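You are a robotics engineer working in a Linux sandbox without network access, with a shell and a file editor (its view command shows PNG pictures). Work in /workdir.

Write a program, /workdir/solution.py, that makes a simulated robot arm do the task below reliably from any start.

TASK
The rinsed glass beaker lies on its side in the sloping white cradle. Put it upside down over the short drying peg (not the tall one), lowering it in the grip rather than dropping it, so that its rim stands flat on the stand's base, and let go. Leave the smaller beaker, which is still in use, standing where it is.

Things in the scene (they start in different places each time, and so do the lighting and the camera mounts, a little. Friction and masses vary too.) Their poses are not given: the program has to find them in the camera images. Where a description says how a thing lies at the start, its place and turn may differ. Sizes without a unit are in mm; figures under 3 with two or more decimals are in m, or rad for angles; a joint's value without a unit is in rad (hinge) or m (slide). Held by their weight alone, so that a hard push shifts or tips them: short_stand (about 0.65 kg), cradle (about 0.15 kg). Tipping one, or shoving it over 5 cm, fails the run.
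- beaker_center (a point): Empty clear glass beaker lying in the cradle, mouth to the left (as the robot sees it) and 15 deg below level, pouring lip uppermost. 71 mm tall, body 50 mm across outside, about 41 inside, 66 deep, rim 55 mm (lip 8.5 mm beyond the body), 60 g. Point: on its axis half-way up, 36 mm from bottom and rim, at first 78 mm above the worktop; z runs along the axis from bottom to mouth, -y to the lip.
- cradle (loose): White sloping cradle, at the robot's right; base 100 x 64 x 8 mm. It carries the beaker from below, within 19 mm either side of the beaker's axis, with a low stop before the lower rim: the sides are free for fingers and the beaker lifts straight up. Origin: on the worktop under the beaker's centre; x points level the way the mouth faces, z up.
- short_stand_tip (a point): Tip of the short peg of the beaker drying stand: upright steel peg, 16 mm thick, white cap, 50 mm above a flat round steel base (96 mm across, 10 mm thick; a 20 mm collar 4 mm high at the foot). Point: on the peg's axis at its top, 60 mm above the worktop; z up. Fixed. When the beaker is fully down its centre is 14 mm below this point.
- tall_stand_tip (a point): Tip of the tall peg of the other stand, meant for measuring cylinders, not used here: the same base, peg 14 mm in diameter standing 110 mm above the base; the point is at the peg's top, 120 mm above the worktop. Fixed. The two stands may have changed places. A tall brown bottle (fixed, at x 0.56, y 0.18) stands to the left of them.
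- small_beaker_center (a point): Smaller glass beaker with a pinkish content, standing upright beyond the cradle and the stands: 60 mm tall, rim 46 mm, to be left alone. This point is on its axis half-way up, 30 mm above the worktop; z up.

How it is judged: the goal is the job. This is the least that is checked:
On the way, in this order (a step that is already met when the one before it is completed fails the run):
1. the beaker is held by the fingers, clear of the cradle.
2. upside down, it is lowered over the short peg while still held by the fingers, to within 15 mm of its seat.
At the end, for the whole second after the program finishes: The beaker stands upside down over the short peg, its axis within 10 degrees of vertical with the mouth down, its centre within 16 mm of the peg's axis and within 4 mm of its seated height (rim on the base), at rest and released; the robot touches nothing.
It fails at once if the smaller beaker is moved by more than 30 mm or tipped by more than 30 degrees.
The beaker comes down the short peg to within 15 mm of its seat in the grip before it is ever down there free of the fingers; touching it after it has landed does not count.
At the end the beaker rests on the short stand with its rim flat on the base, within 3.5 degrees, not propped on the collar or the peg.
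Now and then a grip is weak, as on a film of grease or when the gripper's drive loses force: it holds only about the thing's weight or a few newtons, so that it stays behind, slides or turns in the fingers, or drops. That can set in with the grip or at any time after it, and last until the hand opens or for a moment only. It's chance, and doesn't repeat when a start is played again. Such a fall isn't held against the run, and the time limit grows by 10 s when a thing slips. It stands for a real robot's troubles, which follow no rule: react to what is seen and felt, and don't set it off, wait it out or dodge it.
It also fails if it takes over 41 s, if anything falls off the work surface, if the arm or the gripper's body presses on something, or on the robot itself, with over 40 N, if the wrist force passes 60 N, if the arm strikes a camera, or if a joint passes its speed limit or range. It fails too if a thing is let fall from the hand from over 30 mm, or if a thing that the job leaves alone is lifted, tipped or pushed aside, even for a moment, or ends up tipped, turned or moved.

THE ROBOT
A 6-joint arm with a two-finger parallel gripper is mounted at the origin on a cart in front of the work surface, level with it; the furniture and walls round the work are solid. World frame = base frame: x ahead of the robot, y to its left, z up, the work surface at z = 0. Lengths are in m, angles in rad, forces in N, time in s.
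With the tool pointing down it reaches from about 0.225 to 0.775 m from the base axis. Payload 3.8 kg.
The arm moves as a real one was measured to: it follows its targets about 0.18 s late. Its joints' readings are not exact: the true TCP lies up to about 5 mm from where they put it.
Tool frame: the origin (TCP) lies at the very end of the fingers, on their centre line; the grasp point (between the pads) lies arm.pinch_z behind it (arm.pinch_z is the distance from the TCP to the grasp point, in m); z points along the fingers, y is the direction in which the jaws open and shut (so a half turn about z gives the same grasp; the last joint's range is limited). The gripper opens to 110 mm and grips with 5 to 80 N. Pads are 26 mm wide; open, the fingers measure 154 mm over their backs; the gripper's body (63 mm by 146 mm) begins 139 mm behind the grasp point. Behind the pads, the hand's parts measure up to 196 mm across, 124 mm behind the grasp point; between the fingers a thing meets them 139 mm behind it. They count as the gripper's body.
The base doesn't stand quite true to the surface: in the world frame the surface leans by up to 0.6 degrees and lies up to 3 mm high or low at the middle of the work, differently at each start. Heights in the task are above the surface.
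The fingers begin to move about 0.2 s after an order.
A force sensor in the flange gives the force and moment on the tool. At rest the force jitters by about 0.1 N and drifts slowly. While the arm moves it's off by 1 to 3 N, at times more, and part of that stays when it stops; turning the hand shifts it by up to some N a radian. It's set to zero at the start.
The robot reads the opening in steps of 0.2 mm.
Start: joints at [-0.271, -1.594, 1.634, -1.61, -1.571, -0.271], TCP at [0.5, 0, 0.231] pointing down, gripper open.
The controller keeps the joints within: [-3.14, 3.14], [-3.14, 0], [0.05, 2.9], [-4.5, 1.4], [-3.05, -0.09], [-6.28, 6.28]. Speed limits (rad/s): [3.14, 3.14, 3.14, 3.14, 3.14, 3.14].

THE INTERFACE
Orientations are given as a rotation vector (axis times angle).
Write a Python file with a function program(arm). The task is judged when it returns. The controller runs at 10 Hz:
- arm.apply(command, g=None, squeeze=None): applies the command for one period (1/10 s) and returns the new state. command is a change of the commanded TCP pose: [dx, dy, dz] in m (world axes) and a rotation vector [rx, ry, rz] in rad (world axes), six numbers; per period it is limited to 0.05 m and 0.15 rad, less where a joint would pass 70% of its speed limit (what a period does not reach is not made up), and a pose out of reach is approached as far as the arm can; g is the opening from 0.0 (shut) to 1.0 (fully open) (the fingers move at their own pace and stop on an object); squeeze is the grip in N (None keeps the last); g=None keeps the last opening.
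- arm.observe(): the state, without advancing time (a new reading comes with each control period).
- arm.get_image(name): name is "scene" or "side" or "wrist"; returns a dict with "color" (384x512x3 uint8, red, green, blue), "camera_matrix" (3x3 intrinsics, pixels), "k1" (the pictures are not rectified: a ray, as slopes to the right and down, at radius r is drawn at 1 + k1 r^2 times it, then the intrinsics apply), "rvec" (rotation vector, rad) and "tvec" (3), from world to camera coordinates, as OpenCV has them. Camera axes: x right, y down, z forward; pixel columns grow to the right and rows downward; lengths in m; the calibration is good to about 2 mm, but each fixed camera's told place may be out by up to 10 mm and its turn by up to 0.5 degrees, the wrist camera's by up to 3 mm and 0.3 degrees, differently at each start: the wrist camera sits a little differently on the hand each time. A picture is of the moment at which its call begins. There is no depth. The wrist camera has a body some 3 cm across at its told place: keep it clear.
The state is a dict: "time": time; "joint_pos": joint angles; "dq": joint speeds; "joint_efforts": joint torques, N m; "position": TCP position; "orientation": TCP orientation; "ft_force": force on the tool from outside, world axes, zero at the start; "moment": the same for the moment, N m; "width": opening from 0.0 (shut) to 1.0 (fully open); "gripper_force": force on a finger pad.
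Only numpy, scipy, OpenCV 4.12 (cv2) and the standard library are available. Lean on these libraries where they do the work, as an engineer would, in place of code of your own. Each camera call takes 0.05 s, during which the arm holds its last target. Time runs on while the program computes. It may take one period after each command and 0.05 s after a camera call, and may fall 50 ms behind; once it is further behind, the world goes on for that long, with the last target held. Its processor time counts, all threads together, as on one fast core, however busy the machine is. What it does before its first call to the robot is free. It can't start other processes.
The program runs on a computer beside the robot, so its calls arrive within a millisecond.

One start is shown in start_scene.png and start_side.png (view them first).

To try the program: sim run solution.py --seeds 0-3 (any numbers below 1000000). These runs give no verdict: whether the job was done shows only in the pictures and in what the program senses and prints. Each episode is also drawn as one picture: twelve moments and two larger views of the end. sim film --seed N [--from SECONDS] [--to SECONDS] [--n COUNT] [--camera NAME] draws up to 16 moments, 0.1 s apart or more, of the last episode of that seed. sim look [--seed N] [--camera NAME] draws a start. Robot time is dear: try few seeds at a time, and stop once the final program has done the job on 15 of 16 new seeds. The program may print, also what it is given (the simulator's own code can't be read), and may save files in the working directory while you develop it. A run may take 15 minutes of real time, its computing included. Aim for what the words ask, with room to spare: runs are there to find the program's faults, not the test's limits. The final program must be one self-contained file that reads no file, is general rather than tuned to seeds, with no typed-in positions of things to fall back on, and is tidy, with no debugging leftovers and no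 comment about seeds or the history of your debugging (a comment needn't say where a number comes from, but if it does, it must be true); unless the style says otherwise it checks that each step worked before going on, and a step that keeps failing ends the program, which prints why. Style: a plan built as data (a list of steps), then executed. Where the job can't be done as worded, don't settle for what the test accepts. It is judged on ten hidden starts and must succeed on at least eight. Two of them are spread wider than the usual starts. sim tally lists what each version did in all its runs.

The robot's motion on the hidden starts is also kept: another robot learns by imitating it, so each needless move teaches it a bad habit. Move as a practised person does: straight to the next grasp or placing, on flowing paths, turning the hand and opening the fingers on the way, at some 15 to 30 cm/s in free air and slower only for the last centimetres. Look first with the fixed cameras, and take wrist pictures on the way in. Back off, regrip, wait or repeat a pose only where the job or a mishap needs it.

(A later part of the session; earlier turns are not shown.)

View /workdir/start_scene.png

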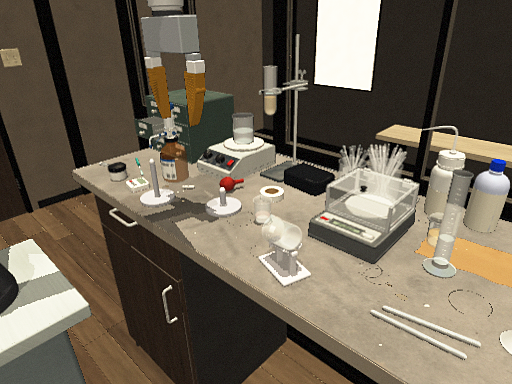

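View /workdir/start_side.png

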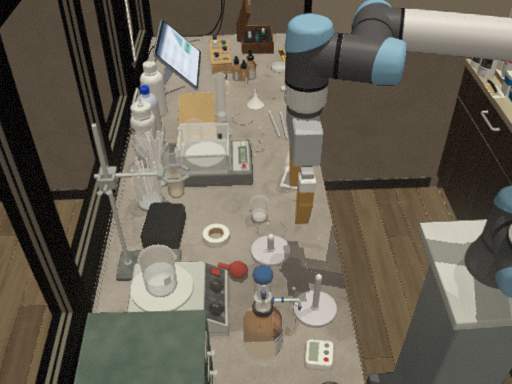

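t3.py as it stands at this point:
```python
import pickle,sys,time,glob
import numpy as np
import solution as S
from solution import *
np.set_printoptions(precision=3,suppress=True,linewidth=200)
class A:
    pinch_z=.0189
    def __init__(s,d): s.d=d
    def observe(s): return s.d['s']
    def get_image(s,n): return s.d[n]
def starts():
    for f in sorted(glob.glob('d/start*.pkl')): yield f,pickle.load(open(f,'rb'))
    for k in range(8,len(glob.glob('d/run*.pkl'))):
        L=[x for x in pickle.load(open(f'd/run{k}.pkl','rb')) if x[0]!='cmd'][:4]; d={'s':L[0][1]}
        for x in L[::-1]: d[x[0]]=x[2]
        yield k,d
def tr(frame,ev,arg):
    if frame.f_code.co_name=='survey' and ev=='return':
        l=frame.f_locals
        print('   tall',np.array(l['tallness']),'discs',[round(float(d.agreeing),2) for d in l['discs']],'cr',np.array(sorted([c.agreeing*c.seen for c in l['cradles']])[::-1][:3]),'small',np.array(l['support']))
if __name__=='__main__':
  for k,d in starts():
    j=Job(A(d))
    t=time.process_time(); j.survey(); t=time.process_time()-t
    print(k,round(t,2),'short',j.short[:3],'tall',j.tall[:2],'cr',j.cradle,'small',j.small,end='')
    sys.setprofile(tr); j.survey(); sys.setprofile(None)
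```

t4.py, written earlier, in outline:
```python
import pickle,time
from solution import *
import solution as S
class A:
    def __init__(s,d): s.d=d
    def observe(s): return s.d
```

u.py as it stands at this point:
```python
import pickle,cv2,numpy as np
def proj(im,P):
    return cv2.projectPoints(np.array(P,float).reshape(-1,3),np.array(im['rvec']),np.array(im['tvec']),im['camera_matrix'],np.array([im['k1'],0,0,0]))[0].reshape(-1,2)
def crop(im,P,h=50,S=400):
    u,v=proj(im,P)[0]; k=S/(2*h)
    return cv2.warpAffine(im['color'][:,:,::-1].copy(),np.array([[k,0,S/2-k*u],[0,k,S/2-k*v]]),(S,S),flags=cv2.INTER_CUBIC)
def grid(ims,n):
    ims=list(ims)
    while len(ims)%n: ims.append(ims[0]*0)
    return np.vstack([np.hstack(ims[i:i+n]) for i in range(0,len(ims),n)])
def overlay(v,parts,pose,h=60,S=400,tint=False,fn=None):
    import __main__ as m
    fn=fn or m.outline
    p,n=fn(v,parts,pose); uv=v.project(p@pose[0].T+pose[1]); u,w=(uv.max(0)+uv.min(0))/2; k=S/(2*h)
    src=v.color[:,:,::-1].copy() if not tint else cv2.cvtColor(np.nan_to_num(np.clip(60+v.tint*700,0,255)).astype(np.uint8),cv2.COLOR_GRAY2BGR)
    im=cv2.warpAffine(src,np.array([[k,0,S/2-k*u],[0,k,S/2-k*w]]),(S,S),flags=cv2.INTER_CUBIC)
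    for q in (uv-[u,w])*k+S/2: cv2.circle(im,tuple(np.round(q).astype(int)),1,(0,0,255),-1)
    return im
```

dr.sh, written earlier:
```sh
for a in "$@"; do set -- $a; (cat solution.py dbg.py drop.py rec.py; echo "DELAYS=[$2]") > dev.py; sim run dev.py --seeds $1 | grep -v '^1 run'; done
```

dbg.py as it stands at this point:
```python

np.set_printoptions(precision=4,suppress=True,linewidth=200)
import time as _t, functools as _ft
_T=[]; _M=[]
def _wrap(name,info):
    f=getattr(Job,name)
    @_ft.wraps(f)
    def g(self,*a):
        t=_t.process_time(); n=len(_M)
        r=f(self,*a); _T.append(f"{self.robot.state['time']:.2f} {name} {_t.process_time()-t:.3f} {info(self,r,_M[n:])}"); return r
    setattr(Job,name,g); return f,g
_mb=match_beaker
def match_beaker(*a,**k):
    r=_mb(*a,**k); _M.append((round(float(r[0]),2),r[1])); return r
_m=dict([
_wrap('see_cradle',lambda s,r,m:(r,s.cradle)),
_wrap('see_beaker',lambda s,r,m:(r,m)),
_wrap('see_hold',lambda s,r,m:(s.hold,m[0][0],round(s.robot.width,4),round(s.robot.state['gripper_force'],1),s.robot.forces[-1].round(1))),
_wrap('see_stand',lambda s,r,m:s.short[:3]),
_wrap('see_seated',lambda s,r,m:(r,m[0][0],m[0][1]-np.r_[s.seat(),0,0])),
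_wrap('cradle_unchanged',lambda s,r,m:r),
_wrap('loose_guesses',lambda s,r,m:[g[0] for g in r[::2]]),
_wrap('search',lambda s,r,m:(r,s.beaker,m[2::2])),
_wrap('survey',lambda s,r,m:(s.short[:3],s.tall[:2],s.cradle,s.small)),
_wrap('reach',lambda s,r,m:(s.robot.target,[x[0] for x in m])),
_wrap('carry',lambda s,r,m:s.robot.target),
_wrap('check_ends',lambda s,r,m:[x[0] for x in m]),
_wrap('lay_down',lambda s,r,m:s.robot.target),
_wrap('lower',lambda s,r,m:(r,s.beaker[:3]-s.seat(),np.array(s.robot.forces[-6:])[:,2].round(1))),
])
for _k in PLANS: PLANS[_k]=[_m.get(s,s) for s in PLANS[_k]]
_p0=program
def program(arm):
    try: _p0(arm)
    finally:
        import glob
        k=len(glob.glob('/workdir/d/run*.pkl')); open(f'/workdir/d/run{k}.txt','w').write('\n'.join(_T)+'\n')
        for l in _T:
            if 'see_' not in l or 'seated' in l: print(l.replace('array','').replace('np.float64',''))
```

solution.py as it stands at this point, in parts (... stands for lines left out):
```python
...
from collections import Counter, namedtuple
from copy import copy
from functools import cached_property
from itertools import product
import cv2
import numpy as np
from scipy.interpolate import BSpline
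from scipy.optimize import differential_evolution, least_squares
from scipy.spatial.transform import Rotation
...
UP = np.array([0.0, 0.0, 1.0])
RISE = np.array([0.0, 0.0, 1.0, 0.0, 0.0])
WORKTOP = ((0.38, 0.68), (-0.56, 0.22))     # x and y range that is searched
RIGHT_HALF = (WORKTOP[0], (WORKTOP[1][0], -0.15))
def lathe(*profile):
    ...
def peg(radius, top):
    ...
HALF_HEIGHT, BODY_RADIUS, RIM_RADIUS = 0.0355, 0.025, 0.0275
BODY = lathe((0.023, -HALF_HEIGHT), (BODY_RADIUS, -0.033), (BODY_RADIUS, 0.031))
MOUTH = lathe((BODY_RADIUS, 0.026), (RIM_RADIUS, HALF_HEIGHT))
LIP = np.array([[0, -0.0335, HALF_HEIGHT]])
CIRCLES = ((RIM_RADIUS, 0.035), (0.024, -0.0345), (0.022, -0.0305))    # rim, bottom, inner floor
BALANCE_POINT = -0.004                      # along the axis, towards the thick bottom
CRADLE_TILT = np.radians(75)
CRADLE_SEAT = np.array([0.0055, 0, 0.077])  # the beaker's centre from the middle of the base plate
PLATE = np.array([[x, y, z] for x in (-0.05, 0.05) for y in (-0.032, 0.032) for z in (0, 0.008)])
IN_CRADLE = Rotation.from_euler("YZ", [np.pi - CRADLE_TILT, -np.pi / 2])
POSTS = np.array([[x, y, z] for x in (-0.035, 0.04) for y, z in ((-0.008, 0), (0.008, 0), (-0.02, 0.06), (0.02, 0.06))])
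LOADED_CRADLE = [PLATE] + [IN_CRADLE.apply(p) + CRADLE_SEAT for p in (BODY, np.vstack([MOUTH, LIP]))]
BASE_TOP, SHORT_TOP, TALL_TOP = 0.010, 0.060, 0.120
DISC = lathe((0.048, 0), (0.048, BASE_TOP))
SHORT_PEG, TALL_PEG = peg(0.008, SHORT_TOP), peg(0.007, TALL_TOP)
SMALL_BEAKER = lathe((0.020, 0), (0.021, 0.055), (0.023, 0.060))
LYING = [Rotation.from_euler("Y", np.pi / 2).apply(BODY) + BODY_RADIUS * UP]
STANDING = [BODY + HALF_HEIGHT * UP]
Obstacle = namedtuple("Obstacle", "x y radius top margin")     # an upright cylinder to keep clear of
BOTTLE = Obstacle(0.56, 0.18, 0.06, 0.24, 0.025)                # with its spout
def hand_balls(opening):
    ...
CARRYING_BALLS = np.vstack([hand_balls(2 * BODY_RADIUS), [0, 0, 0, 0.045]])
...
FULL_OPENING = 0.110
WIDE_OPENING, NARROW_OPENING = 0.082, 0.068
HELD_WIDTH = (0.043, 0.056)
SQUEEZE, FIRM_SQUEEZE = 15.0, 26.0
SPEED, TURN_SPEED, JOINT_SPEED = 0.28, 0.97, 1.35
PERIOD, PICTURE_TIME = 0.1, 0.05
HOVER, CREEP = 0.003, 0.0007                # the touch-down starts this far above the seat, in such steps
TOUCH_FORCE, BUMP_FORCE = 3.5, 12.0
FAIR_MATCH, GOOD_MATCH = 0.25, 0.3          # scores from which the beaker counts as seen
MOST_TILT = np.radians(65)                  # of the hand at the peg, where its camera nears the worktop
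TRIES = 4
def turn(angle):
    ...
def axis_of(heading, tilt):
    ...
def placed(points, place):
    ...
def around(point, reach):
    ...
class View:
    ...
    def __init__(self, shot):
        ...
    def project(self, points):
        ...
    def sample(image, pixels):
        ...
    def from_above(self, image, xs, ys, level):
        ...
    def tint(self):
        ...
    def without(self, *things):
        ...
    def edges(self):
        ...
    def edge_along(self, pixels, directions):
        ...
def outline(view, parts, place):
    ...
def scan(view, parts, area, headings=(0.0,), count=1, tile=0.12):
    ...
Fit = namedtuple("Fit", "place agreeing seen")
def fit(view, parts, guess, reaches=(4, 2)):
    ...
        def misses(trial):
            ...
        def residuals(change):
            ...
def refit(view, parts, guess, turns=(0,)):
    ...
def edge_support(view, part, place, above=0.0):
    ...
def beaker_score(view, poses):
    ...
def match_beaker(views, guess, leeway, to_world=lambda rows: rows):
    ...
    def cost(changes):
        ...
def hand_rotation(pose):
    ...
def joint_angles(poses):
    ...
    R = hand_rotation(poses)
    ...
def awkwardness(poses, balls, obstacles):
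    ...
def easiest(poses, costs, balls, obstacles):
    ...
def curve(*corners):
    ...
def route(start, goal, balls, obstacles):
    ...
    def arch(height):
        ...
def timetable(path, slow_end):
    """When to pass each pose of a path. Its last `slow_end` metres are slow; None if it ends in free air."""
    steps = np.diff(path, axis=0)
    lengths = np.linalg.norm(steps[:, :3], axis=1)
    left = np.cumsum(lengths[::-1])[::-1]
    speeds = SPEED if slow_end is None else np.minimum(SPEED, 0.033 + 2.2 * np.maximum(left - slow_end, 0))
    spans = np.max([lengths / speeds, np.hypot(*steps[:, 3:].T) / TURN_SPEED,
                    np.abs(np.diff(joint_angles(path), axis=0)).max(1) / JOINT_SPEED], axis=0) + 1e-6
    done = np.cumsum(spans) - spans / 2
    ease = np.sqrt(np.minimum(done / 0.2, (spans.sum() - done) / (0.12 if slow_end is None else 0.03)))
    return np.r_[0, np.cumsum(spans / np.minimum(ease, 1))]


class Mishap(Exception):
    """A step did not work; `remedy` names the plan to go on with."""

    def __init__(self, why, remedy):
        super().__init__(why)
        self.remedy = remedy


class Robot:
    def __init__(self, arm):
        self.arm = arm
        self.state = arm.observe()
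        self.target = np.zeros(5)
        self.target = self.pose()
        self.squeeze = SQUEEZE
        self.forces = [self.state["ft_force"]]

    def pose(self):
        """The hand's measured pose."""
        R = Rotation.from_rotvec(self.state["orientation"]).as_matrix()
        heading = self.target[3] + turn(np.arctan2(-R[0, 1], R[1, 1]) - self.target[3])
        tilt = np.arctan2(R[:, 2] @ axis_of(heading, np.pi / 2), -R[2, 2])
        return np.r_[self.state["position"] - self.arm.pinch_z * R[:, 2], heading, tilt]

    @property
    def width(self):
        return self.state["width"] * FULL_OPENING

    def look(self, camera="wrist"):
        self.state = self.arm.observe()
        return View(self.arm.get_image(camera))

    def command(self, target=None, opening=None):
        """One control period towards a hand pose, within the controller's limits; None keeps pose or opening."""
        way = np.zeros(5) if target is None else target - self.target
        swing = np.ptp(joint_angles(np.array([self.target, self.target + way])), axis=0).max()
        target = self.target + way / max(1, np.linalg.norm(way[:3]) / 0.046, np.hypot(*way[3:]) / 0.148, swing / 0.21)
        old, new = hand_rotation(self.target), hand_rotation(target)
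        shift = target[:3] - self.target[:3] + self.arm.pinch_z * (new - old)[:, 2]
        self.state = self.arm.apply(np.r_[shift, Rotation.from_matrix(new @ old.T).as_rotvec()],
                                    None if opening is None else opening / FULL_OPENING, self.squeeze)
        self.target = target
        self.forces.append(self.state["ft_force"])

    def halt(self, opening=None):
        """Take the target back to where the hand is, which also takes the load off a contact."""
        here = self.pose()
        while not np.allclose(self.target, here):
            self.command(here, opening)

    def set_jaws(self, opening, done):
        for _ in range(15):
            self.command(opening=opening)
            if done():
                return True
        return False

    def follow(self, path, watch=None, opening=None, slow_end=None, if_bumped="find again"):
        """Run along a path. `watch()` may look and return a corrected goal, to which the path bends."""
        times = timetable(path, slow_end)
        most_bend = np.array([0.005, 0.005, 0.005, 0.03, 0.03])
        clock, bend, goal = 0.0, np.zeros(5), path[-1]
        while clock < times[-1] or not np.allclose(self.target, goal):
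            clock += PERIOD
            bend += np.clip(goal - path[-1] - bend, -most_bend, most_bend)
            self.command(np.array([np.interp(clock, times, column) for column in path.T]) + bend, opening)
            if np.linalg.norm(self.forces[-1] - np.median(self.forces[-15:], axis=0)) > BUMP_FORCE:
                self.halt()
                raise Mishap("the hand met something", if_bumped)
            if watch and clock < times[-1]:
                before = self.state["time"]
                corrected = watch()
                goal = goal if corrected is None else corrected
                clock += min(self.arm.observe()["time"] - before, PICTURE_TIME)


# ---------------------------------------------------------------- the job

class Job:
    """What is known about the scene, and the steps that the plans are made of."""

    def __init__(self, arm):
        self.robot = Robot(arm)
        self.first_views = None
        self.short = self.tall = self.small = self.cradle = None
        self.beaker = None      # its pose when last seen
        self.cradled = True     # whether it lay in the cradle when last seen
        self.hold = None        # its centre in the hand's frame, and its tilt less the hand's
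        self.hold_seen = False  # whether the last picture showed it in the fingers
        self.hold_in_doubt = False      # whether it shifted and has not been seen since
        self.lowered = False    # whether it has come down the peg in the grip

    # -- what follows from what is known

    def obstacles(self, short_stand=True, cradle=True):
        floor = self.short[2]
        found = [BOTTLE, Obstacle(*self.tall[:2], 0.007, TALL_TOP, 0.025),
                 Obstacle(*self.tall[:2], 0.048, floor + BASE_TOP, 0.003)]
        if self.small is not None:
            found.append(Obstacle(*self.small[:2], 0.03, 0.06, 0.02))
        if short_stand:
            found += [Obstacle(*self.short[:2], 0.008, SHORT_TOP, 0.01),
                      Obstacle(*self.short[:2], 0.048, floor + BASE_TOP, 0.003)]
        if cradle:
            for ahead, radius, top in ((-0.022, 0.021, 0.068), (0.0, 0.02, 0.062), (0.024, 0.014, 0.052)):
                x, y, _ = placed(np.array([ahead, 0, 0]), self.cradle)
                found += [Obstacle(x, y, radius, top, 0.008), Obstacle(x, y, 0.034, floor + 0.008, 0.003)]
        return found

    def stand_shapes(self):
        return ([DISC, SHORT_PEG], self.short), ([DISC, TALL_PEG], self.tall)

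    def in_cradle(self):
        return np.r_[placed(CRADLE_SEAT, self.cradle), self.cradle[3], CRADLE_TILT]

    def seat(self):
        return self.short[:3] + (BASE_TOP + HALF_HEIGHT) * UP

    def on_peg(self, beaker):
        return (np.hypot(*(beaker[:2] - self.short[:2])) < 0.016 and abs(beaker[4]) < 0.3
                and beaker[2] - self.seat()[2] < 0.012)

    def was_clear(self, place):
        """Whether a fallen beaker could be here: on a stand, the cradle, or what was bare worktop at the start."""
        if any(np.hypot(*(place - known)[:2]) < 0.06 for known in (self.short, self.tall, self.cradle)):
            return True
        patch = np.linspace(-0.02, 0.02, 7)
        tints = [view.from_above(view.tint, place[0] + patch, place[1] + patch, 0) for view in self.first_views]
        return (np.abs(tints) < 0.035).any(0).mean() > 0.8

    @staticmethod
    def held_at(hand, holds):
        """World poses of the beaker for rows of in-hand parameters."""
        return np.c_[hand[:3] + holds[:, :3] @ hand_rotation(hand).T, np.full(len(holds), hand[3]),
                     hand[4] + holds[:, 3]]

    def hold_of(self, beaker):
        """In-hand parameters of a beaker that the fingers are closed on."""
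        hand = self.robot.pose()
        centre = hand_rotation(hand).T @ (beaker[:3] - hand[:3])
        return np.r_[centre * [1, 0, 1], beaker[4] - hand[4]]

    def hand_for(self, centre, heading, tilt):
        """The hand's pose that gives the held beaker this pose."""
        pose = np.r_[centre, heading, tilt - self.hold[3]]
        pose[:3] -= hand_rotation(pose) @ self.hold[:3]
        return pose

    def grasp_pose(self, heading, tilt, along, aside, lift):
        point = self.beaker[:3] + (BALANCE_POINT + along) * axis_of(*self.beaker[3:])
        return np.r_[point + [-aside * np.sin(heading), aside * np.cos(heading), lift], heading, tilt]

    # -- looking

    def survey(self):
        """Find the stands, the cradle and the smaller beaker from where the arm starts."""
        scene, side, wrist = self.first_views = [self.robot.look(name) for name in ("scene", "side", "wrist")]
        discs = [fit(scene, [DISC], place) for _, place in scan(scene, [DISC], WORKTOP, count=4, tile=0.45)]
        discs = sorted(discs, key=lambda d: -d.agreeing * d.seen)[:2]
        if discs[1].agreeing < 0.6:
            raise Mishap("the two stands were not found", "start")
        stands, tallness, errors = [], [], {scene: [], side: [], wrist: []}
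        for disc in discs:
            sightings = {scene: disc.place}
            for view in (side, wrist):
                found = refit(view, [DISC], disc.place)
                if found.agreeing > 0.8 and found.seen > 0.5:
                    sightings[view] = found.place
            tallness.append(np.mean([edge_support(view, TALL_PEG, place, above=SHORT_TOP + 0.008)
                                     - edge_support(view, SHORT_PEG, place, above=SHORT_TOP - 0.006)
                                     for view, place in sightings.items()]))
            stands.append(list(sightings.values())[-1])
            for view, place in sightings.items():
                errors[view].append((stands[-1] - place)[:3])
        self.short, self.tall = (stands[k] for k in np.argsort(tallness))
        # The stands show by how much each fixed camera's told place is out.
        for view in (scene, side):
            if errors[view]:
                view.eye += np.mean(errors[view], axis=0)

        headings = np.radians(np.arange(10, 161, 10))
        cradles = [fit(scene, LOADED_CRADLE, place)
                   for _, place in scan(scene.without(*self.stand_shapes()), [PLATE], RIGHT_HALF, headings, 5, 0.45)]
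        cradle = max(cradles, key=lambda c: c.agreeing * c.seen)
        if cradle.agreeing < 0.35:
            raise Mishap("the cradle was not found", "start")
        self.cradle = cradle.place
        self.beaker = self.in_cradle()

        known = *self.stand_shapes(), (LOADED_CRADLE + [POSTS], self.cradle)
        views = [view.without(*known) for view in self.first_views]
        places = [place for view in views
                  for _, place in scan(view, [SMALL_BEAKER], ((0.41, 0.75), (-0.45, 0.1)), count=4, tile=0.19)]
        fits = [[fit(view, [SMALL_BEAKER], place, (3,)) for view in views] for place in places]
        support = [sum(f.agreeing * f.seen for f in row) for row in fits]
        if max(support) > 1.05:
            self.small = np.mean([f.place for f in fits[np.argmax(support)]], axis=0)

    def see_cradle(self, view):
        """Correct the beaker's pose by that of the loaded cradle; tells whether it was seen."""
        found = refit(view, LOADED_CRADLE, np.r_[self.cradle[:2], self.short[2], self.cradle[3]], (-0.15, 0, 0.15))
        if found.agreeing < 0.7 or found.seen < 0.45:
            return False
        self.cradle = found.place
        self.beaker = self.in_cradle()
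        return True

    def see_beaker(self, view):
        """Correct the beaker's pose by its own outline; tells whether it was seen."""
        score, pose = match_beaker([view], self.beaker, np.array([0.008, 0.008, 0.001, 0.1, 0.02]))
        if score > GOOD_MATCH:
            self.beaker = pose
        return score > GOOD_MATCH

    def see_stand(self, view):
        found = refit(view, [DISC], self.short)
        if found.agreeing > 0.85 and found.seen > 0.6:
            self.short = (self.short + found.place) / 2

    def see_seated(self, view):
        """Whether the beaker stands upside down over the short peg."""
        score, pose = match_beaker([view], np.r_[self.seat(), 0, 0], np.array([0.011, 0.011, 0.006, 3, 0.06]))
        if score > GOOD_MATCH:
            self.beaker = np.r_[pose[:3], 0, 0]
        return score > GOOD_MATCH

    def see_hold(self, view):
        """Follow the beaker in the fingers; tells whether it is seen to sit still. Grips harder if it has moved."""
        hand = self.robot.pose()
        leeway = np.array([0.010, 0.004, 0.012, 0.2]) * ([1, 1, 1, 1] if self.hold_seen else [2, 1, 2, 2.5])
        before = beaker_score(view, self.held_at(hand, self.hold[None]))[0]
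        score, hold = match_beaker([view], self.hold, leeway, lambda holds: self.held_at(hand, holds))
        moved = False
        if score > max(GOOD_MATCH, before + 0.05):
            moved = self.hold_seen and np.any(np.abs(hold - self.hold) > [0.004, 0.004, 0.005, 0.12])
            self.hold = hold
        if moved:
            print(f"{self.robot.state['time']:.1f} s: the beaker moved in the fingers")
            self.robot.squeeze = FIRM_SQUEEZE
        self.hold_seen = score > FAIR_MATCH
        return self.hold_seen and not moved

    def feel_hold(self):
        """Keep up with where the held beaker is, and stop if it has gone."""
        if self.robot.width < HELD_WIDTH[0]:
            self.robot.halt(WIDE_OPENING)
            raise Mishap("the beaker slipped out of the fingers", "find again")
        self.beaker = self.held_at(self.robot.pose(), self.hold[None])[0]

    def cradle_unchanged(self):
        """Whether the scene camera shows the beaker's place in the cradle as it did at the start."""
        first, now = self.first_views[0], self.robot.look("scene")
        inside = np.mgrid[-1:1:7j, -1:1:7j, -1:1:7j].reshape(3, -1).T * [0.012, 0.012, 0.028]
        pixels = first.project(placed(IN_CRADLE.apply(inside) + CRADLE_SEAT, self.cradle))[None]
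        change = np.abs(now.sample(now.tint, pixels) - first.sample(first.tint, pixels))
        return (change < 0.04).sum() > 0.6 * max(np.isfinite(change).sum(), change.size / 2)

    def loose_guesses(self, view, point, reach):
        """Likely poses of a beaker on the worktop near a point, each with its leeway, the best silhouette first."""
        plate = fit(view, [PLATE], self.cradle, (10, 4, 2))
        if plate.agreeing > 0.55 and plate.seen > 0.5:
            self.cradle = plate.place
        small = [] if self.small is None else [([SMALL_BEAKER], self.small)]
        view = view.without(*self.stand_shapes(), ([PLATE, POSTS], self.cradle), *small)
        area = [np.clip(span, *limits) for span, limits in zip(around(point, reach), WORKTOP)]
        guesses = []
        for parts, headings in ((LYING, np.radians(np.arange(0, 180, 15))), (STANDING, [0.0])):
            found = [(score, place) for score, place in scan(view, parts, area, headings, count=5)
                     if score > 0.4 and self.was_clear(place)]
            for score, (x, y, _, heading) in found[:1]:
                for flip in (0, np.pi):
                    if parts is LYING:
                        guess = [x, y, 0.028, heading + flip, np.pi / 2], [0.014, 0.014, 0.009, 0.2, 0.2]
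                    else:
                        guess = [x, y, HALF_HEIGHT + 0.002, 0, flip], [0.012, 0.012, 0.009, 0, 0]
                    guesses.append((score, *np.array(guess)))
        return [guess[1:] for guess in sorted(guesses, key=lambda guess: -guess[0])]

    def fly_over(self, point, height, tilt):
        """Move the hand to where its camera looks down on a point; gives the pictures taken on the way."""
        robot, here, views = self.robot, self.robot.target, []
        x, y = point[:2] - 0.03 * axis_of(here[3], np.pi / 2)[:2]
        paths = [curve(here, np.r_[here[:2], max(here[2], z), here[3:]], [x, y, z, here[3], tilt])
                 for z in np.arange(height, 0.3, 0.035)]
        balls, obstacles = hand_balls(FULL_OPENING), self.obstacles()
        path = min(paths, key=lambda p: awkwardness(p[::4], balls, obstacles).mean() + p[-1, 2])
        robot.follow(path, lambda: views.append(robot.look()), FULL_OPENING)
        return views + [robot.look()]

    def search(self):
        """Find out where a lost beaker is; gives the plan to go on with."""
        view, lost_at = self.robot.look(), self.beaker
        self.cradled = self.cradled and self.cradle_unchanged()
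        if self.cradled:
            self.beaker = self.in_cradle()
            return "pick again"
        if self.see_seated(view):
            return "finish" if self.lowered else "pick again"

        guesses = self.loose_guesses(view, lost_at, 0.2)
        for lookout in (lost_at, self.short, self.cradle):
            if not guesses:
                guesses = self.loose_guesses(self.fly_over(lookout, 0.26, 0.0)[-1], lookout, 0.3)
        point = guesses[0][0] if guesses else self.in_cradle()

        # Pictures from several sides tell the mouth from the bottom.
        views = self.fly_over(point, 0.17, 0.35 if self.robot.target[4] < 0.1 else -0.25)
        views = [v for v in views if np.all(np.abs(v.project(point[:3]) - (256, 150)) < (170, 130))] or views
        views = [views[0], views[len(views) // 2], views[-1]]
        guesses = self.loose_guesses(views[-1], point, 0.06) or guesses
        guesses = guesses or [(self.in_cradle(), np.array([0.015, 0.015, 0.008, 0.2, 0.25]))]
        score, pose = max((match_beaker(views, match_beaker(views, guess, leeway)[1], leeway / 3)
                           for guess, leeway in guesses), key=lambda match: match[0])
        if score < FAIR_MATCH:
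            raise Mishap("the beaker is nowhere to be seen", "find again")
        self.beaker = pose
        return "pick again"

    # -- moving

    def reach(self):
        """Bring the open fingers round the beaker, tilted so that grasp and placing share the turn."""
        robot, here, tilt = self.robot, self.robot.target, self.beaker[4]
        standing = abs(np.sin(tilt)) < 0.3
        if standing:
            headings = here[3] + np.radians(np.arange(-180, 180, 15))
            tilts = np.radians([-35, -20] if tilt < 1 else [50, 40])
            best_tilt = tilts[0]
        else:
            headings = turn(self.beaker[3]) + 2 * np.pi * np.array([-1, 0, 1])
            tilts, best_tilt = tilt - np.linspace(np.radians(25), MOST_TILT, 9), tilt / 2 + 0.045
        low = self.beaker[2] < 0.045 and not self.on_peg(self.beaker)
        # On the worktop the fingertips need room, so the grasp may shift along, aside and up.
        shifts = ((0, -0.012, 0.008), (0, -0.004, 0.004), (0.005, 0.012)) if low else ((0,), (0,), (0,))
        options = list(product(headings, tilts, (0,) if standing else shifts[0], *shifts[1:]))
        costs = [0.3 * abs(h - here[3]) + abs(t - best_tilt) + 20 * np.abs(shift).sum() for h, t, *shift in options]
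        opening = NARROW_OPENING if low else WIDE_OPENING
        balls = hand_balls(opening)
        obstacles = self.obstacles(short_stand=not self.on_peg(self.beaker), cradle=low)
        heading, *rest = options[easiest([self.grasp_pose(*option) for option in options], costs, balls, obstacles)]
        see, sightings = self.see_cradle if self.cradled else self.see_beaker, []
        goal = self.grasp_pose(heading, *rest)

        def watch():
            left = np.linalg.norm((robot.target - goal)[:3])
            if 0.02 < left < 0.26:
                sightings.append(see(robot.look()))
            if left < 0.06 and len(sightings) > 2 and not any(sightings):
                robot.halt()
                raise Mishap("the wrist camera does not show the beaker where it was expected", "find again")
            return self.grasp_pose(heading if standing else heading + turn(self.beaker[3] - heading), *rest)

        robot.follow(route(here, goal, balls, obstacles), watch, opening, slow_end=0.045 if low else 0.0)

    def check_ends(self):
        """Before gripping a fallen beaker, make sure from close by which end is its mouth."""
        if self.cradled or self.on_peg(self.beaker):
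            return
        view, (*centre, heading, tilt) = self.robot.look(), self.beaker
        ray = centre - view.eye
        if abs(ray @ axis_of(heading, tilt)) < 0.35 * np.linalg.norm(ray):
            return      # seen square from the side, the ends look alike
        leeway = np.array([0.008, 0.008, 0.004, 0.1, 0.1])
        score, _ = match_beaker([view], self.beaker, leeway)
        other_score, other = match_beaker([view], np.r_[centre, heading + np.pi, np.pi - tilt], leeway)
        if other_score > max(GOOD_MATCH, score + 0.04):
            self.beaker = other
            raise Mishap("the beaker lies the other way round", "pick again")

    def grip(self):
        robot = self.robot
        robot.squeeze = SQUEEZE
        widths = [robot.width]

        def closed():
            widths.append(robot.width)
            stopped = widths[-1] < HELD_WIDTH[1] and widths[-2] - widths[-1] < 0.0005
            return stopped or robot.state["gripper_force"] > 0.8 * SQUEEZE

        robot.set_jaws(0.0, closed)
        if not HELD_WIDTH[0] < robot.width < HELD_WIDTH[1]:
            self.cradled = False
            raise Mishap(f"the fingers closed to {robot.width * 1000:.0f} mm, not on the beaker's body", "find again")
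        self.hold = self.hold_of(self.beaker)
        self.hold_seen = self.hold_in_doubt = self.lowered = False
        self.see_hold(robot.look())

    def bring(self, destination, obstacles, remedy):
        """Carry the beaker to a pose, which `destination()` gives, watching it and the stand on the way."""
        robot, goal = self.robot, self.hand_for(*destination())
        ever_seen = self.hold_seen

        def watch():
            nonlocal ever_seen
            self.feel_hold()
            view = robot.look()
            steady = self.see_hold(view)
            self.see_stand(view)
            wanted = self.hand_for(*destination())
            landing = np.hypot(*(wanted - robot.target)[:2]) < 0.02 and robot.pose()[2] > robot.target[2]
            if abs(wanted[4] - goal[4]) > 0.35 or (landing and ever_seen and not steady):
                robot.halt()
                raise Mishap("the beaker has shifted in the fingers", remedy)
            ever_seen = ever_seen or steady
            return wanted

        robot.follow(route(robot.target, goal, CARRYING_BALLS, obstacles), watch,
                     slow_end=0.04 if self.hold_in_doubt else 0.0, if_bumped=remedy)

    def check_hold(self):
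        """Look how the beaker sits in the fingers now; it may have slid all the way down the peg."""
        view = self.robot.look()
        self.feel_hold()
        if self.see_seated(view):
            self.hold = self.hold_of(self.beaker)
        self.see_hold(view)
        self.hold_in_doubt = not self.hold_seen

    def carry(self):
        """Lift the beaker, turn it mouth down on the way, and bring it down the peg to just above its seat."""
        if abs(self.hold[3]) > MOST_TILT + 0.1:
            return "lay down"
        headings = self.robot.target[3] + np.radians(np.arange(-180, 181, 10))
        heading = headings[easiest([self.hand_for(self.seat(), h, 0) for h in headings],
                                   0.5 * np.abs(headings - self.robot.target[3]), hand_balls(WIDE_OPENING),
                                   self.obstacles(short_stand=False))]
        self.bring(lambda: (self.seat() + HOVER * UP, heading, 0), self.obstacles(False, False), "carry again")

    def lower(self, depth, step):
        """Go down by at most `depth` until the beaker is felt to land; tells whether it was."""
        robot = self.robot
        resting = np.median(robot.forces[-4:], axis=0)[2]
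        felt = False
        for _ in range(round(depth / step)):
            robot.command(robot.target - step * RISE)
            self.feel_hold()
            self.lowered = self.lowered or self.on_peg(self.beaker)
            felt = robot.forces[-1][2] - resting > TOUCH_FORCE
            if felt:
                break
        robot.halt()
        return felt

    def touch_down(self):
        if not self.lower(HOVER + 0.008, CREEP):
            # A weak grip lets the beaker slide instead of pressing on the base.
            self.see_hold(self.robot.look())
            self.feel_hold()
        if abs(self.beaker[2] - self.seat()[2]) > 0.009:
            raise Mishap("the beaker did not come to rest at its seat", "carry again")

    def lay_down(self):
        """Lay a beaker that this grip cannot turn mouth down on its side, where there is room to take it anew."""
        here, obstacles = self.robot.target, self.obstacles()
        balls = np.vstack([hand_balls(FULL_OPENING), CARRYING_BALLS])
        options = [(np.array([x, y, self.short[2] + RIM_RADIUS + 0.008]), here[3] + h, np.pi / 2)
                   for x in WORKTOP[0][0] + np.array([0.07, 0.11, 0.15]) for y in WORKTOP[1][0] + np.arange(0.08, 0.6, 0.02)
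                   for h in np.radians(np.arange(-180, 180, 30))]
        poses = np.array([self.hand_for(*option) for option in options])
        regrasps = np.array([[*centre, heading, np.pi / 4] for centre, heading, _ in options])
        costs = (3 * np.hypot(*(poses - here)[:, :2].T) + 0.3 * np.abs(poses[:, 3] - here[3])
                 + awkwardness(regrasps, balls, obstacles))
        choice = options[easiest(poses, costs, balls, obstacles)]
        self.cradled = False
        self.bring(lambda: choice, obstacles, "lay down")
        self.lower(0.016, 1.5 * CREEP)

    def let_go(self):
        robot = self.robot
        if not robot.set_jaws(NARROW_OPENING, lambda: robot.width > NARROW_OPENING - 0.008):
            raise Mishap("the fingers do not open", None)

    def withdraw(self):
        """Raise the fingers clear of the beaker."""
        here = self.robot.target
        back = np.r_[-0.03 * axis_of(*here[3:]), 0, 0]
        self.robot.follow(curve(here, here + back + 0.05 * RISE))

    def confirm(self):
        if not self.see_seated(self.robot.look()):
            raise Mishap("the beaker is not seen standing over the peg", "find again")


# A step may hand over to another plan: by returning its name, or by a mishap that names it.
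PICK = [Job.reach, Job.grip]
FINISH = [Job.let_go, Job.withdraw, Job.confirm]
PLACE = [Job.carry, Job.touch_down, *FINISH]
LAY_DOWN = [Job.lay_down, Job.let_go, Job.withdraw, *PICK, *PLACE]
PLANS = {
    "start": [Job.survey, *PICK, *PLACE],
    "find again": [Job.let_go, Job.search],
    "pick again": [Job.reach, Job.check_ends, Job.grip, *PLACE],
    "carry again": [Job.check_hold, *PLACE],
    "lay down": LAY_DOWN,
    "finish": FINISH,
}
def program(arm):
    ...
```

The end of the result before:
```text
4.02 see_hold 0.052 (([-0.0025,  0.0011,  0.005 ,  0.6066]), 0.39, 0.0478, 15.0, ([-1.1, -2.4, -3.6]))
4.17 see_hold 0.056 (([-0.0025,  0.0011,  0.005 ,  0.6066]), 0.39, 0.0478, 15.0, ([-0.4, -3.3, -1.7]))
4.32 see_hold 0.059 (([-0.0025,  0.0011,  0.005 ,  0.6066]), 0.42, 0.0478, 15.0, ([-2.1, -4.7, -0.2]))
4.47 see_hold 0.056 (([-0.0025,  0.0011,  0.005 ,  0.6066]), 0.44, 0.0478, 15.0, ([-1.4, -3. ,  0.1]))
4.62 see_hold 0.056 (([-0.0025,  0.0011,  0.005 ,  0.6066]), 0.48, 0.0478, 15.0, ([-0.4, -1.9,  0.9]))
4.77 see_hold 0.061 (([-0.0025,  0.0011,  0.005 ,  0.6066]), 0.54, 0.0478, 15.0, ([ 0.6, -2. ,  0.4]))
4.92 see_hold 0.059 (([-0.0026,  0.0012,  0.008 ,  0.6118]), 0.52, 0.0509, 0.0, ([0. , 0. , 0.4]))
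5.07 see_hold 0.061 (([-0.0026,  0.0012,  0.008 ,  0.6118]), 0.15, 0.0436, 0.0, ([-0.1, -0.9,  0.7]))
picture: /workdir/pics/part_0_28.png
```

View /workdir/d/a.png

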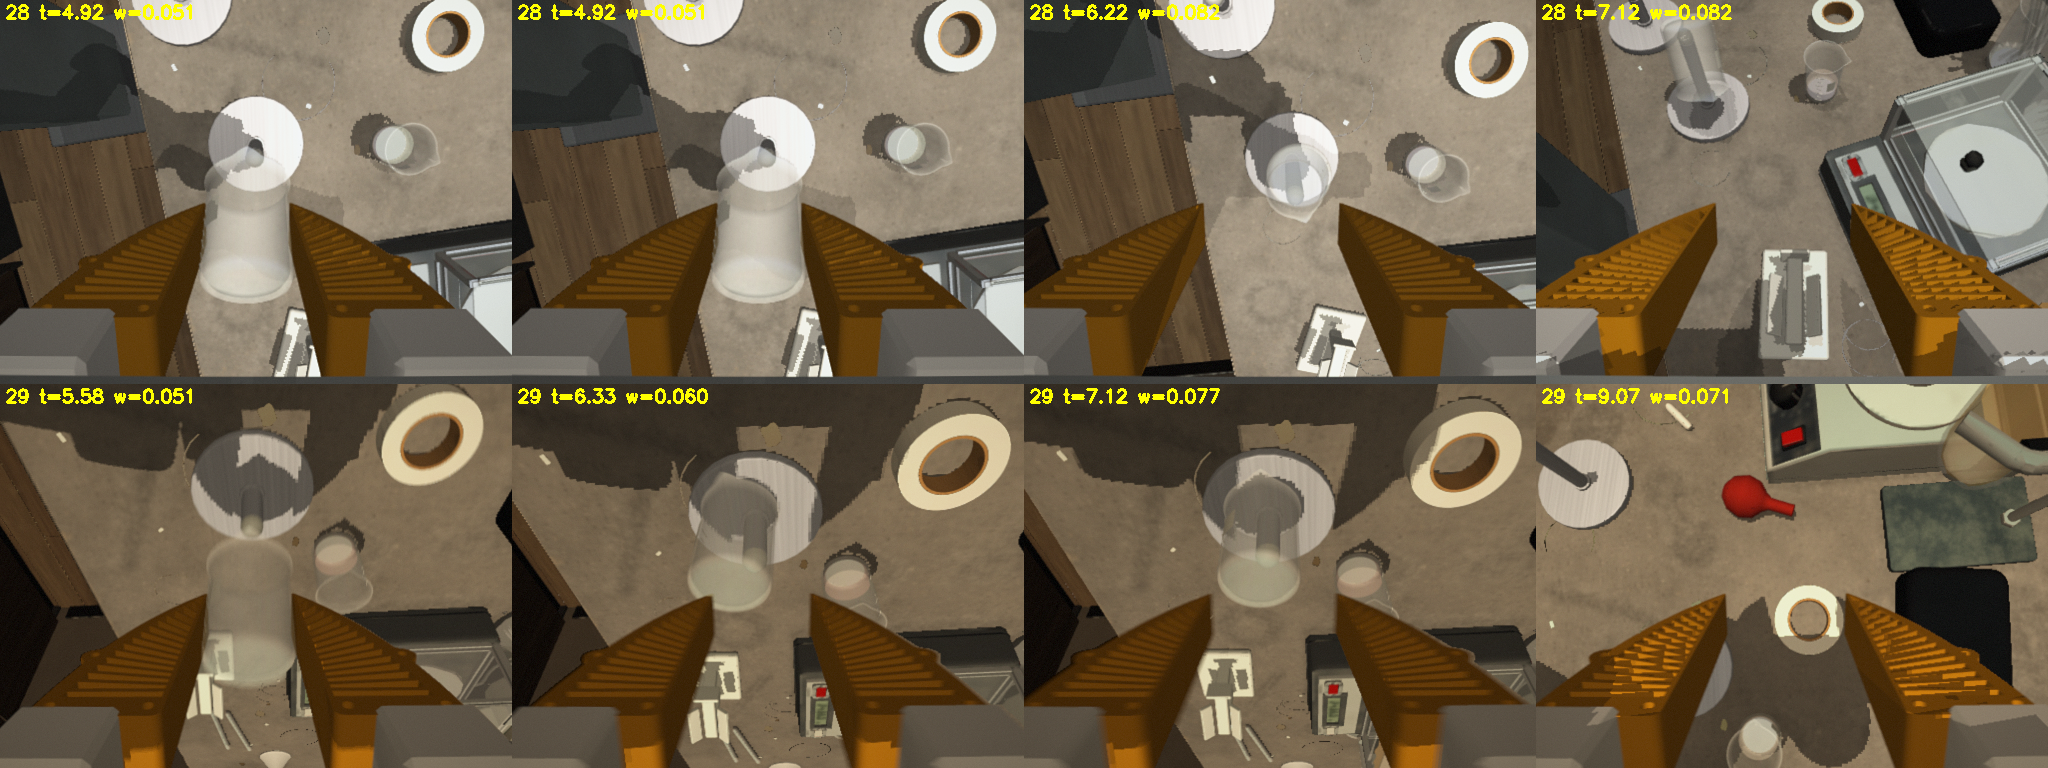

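```bash
cd /workdir; cat > t19.py <<'E'
from t3 import *
import t4
from u import grid,crop
o=[]
for k,d in starts():
    if k not in (16,17,18,19,22,26,28,29): continue
    L=[x for x in pickle.load(open(f'd/run{k}.pkl','rb')) if x[0]=='scene' and x[1]['time']>2]
    if not L: continue
    j=Job(A(d)); j.survey(); c0=j.cradle.copy()
    for f in t4.load(k):
        if 1.5<f[3]<3.1: j.see_cradle(f[0])
    first,now=j.first_views[0],View(L[0][2])
    inside = np.mgrid[-1:1:7j, -1:1:7j, -1:1:7j].reshape(3, -1).T * [0.014, 0.014, 0.028]
    px=first.project(placed(IN_CRADLE.apply(inside) + CRADLE_SEAT, j.cradle))[None]
    ch=np.abs(now.sample(now.tint,px)-first.sample(first.tint,px))
    a,b=(v.sample(np.log(v.color.astype(np.float32).sum(-1)),px)[0] for v in (first,now))
    print(k,[round(float((ch<t).mean()),2) for t in (.015,.025,.04)],np.isfinite(ch).mean().round(2),'I',[round(float((np.abs(a-b)<t).mean()),2) for t in (.05,.1,.2)],np.corrcoef(a,b)[0,1].round(2))
    o+=[crop(d['scene'],j.in_cradle()[:3],45,250),crop(L[0][2],j.in_cradle()[:3],45,250)]
cv2.imwrite('d/a.png',grid(o,6))
E
python3 t19.py
```

View /workdir/d/a.png

```text
16 [0.26, 0.62, 0.91] 1.0 I [0.06, 0.73, 0.96] 0.51
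17 [0.17, 0.28, 0.38] 1.0 I [0.03, 0.05, 0.2] nan
18 [0.12, 0.19, 0.27] 1.0 I [0.06, 0.14, 0.32] 0.08
19 [0.21, 0.32, 0.55] 1.0 I [0.02, 0.03, 0.06] -0.27
22 [0.18, 0.29, 0.43] 1.0 I [0.02, 0.03, 0.15] -0.08
26 [0.08, 0.11, 0.16] 1.0 I [0.03, 0.13, 0.47] 0.24
28 [0.39, 0.66, 0.88] 1.0 I [0.01, 0.06, 0.12] -0.07
/workdir/t19.py:16: RuntimeWarning: divide by zero encountered in log
  a,b=(v.sample(np.log(v.color.astype(np.float32).sum(-1)),px)[0] for v in (first,now))
numpy/lib/_function_base_impl.py:2908: RuntimeWarning: invalid value encountered in subtract
  X -= avg[:, None]
numpy/lib/_function_base_impl.py:2913: RuntimeWarning: invalid value encountered in dot
  c = dot(X, X_T.conj())
```

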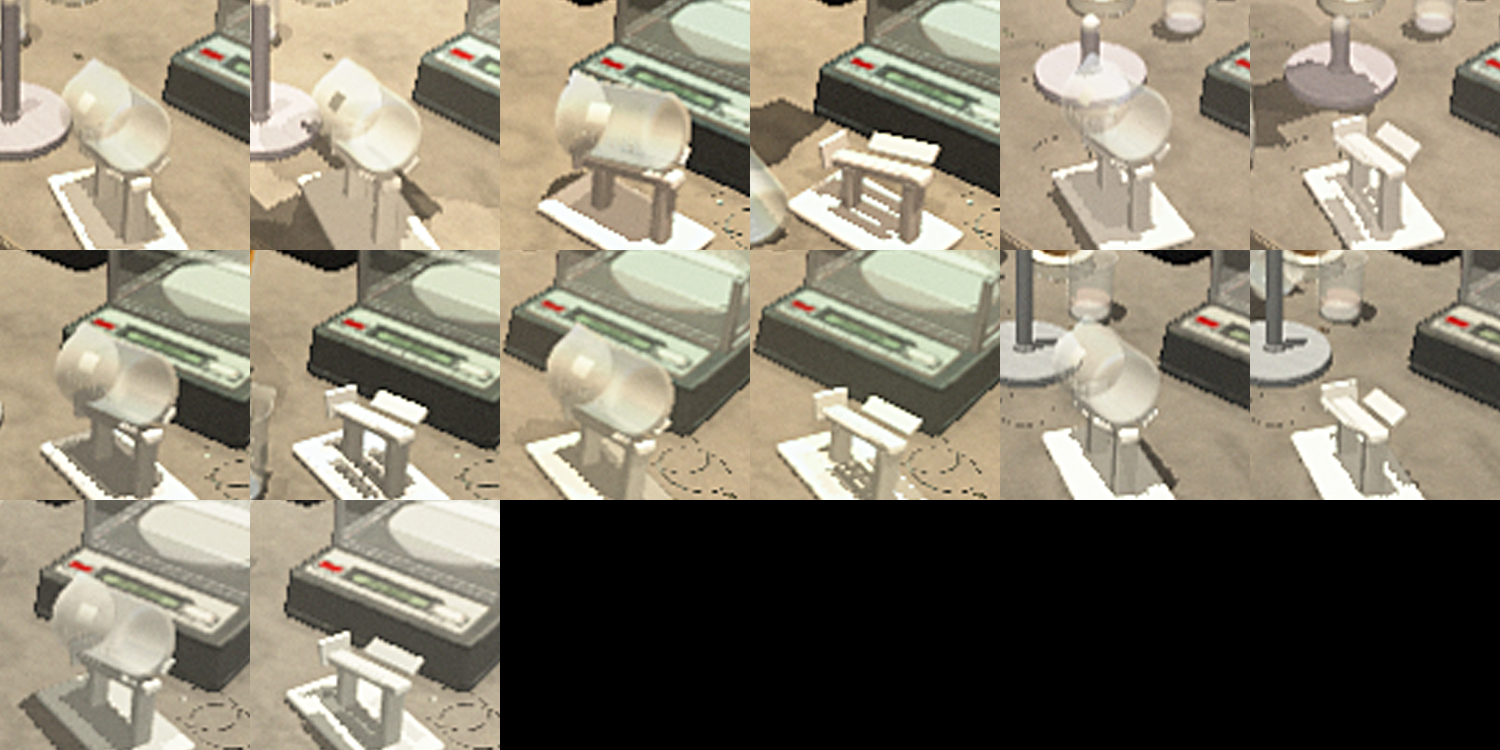

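```bash
cd /workdir; python3 - <<'E'
s=open('solution.py').read()
def rep(a,b):
    global s
    assert s.count(a)==1,a
    s=s.replace(a,b)
a=s.index("    def cradle_unchanged"); b=s.index("    def loose_guesses")
s=s[:a]+'''    def unchanged(self, scene, point):
        """The share of the space round a point that the scene camera shows as it did at the start."""
        first = self.first_views[0]
        pixels = first.project(point[:3] + 0.015 * np.mgrid[-1:1:7j, -1:1:7j, -1:1:7j].reshape(3, -1).T)[None]
        tints = [view.sample(view.tint, pixels) for view in (first, scene)]
        greys = [np.log(view.sample(view.color.mean(-1, np.float32) + 4, pixels)) for view in (first, scene)]
        return np.mean((np.ptp(tints, axis=0) < 0.04) & (np.ptp(greys, axis=0) < 0.2))

'''+s[b:]
rep('''        area = [np.clip(span''','''        scene = self.robot.look("scene")
        area = [np.clip(span''')
rep("if score > 0.4 and self.was_clear(place)]","if score > 0.4 and self.was_clear(place) and self.unchanged(scene, place + 0.03 * RISE[:4]) < 0.75]")
a=s.index("    def search(self)"); b=s.index("    # -- moving")
s=s[:a]+'''    def search(self):
        """Find out where a lost beaker is; gives the plan to go on with."""
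        robot, lost_at = self.robot, self.beaker
        near_cradle = self.cradled and np.hypot(*(lost_at[:2] - self.cradle[:2])) < 0.09
        self.cradled = near_cradle and self.unchanged(robot.look("scene"), self.in_cradle()) > 0.45
        if self.cradled:
            self.beaker = self.in_cradle()
            return "pick again"

        for lookout in (None, lost_at, self.cradle if near_cradle else self.short):
            view = robot.look() if lookout is None else self.fly_over(lookout, 0.26, 0.0)[-1]
            if self.see_seated(view):
                return "finish" if self.lowered else "pick again"
            guesses = self.loose_guesses(view, lost_at, 0.2 if lookout is None else 0.35)
            if guesses:
                break
        if not guesses and not near_cradle:
            raise Mishap("the beaker is nowhere to be seen on the worktop", None)
        guesses = guesses or [(self.in_cradle(), np.array([0.015, 0.015, 0.008, 0.2, 0.25]))]

        # Pictures from several sides tell the mouth from the bottom.
        point = guesses[0][0][:3]
        views = self.fly_over(point, 0.17, 0.35 if robot.target[4] < 0.1 else -0.25)
        views = [v for v in views if np.all(np.abs(v.project(point) - (256, 150)) < (170, 130))] or views
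        views = [views[len(views) // 4], views[2 * len(views) // 3], views[-1]]
        guesses = self.loose_guesses(views[-1], point, 0.06) or guesses
        score, pose = max((match_beaker(views, match_beaker(views, guess, leeway)[1], leeway / 3)
                           for guess, leeway in guesses), key=lambda match: match[0])
        if score < FAIR_MATCH:
            raise Mishap("what was seen does not match the beaker", "find again")
        self.beaker = pose
        return "pick again"

'''+s[b:]
rep('''    def confirm(self):''','''    def back_off(self):
        """Open the fingers and, if they are low, raise them, so that the beaker can come to rest untouched."""
        self.let_go()
        if self.robot.target[2] < 0.13:
            self.withdraw()

    def confirm(self):''')
rep('"find again": [Job.let_go, Job.search]','"find again": [Job.back_off, Job.search]')
rep('''        options = [(np.array([x, y, self.short[2] + RIM_RADIUS + 0.008]), here[3] + h, np.pi / 2)
                   for x in WORKTOP[0][0] + np.array([0.07, 0.11, 0.15]) for y in WORKTOP[1][0] + np.arange(0.08, 0.6, 0.02)
                   for h in np.radians(np.arange(-180, 180, 30))]
''','''        spots = product(WORKTOP[0][0] + np.array([0.07, 0.11, 0.15]), WORKTOP[1][0] + np.arange(0.08, 0.6, 0.02))
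        options = [(np.array([*spot, self.short[2] + RIM_RADIUS + 0.008]), here[3] + h, np.pi / 2)
                   for spot in spots for h in np.radians(np.arange(-180, 180, 30))]
''')
rep('''    def was_clear(self, place):''','''    def was_clear(self, place):''')
rep('''            found = [(score, place) for score, place in scan(view, parts, area, headings, count=5)
                     if score > 0.4 and self.was_clear(place) and self.unchanged(scene, place + 0.03 * RISE[:4]) < 0.75]
''','''            found = [(score, place) for score, place in scan(view, parts, area, headings, count=6)
                     if score > 0.4 and self.was_clear(place) and self.unchanged(scene, place[:3] + 0.03 * UP) < 0.75]
''')
open('solution.py','w').write(s)
E
awk 'length>120{print FNR}' solution.py; sed -i "s/_wrap('cradle_unchanged',lambda s,r,m:r)/_wrap('unchanged',lambda s,r,m:round(float(r),2))/" dbg.py;  bash dr.sh "29 -0.17" "30 0" "31 0.9" | cut -c1-260
```

```text
seed 29: ran (9.92 s, 0.32 s of it while the program computed)
  peaks (forces smoothed over 0.04 s; joint_speed as a share of its limit): {'wrist_N': 16.97, 'joint_speed': 0.48}
  printed:
    5.7 s: the beaker moved in the fingers
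    5.8 s, step 'carry': the beaker has shifted in the fingers
    6.0 s, step 'check_hold': the beaker slipped out of the fingers
    8.5 s, step 'search': the beaker is nowhere to be seen on the worktop
    giving up at step 'search'
    0.10 survey 0.341 (([ 0.5562, -0.1704,  0.0017]), ([0.4607, 0.0249]), ([ 0.4888, -0.3991,  0.0001,  1.4856]), ([ 0.6267, -0.2391,  0.    , -0.0017]))
    3.18 reach 0.386 (([ 0.4818, -0.4039,  0.082 ,  1.4967,  0.6981]), [])
    6.88 see_seated 0.062 (np.False_, 0.3, ([-0.0109,  0.011 , -0.0059, -0.5091, -0.028 ]))
    6.93 unchanged 0.008 0.8
    6.93 loose_guesses 0.143 []
    7.98 see_seated 0.056 (np.False_, 0.26, ([-0.0109,  0.011 , -0.0049, -1.4903,  0.0307]))
    8.03 loose_guesses 0.259 []
    8.42 see_seated 0.031 (np.False_, 0.29, ([-0.0108,  0.0108, -0.0046,  2.1489, -0.0511]))
    8.47 loose_guesses 0.262 []
    log 30
seed 29 drawn, picture: /workdir/pics/film_40_29.png
seed 30: ran (12.61 s, 0.16 s of it while the program computed)
  peaks (forces smoothed over 0.04 s; joint_speed as a share of its limit): {'wrist_N': 7.85, 'joint_speed': 0.47}
  printed:
    4.7 s, step 'carry': the beaker slipped out of the fingers
    the beaker stands upside down over the short peg
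    0.10 survey 0.426 (([ 0.491 , -0.054 , -0.0002]), ([ 0.5819, -0.2199]), ([ 0.4886, -0.3899, -0.0007,  1.3141]), ([ 0.5948, -0.0791,  0.0001,  0.0026]))
    3.16 reach 0.387 (([ 0.4841, -0.3953,  0.0774,  1.3193,  0.6981]), [])
    4.86 unchanged 0.012 1.0
    4.86 search 0.017 ('pick again', ([ 0.4851, -0.3916,  0.0764,  1.3193,  1.309 ]), [])
    6.46 reach 0.224 (([ 0.4844, -0.3955,  0.0778,  1.3235,  0.6981]), [])
    6.46 check_ends 0.000 []
    9.56 carry 1.335 [ 0.4895 -0.0547  0.0524  1.8471 -0.6095]
    10.36 lower 0.021 (np.True_, ([ 0.0001, -0.0001, -0.0005]), ([-0.2,  0.2, -0.4,  0.7,  4.7,  7.4]))
    11.26 see_seated 0.056 (np.True_, 0.51, ([ 0.0006, -0.0008,  0.0005, -1.2359, -0.0306]))
    log 31
seed 30 drawn, picture: /workdir/pics/film_41_30.png
seed 31: ran (17.91 s, 0.51 s of it while the program computed)
  peaks (forces smoothed over 0.04 s; joint_speed as a share of its limit): {'wrist_N': 27.1, 'joint_speed': 0.47}
  printed:
    5.4 s, step 'carry': the beaker slipped out of the fingers
    13.2 s: the beaker moved in the fingers
    15.3 s: the beaker moved in the fingers
    15.5 s, step 'carry': the beaker has shifted in the fingers
    15.5 s: the beaker moved in the fingers
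    15.6 s: the beaker moved in the fingers
    16.2 s, step 'carry': the hand met something
    16.6 s, step 'carry': the beaker has shifted in the fingers
    giving up at step 'carry'
    0.10 survey 0.433 (([ 0.4842, -0.0013,  0.0009]), ([ 0.5119, -0.1271]), ([ 0.4947, -0.336 ,  0.0004,  1.3945]), ([ 0.5915, -0.2375, -0.0001, -0.0018]))
    3.12 reach 0.402 (([ 0.4918, -0.3289,  0.0805,  1.3938,  0.6981]), [])
    5.57 see_seated 0.048 (np.False_, 0.09, ([ 0.0073, -0.0018,  0.0024, -1.617 ,  0.0129]))
    5.62 unchanged 0.008 0.0
    5.62 unchanged 0.004 0.01
    5.62 loose_guesses 0.128 [([ 0.425 , -0.1099,  0.028 ,  2.3562,  1.5708]), ([ 0.425 , -0.1009,  0.0375,  0.    ,  0.    ])]
    6.57 unchanged 0.012 0.01
    6.57 unchanged 0.008 0.01
    6.57 loose_guesses 0.048 [([ 0.425 , -0.1099,  0.028 ,  2.3562,  1.5708]), ([ 0.422 , -0.1069,  0.0375,  0.    ,  0.    ])]
    6.57 search 0.853 ('pick again', ([ 0.422 , -0.1144,  0.0345,  5.5086,  1.5946]), [(0.3, ([ 0.4208, -0.1199,  0.0281,  2.3669,  1.6225])), (0.33, ([ 0.422 , -0.1144,  0.0345,  5.5086,  1.5946])), (0.18, ([ 0.4168, -0.1042,  0.028 ,  0.    ,  0.    ])), (0.
    11.96 reach 1.551 (([ 0.4129, -0.1179,  0.0453, -0.7868,  0.4601]), [0.31, 0.32, 0.3, 0.29, 0.29, 0.3, 0.25, 0.27, 0.28, 0.32, 0.33, 0.34, 0.31, 0.3, 0.32, 0.37, 0.38, 0.38, 0.4, 0.35, 0.31, 0.29, 0.31, 0.32, 0.34, 0.37, 0.35, 0.34, 0.33, 0.32])
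    11.96 check_ends 0.004 []
    15.46 see_seated 0.068 (np.False_, 0.14, ([-0.0014, -0.005 , -0.0033, -0.5969,  0.0338]))
    16.16 see_seated 0.044 (np.False_, 0.19, ([ 0.0033, -0.0006,  0.0008, -2.9393,  0.0468]))
    log 32
seed 31 drawn, picture: /workdir/pics/film_42_31.png
```

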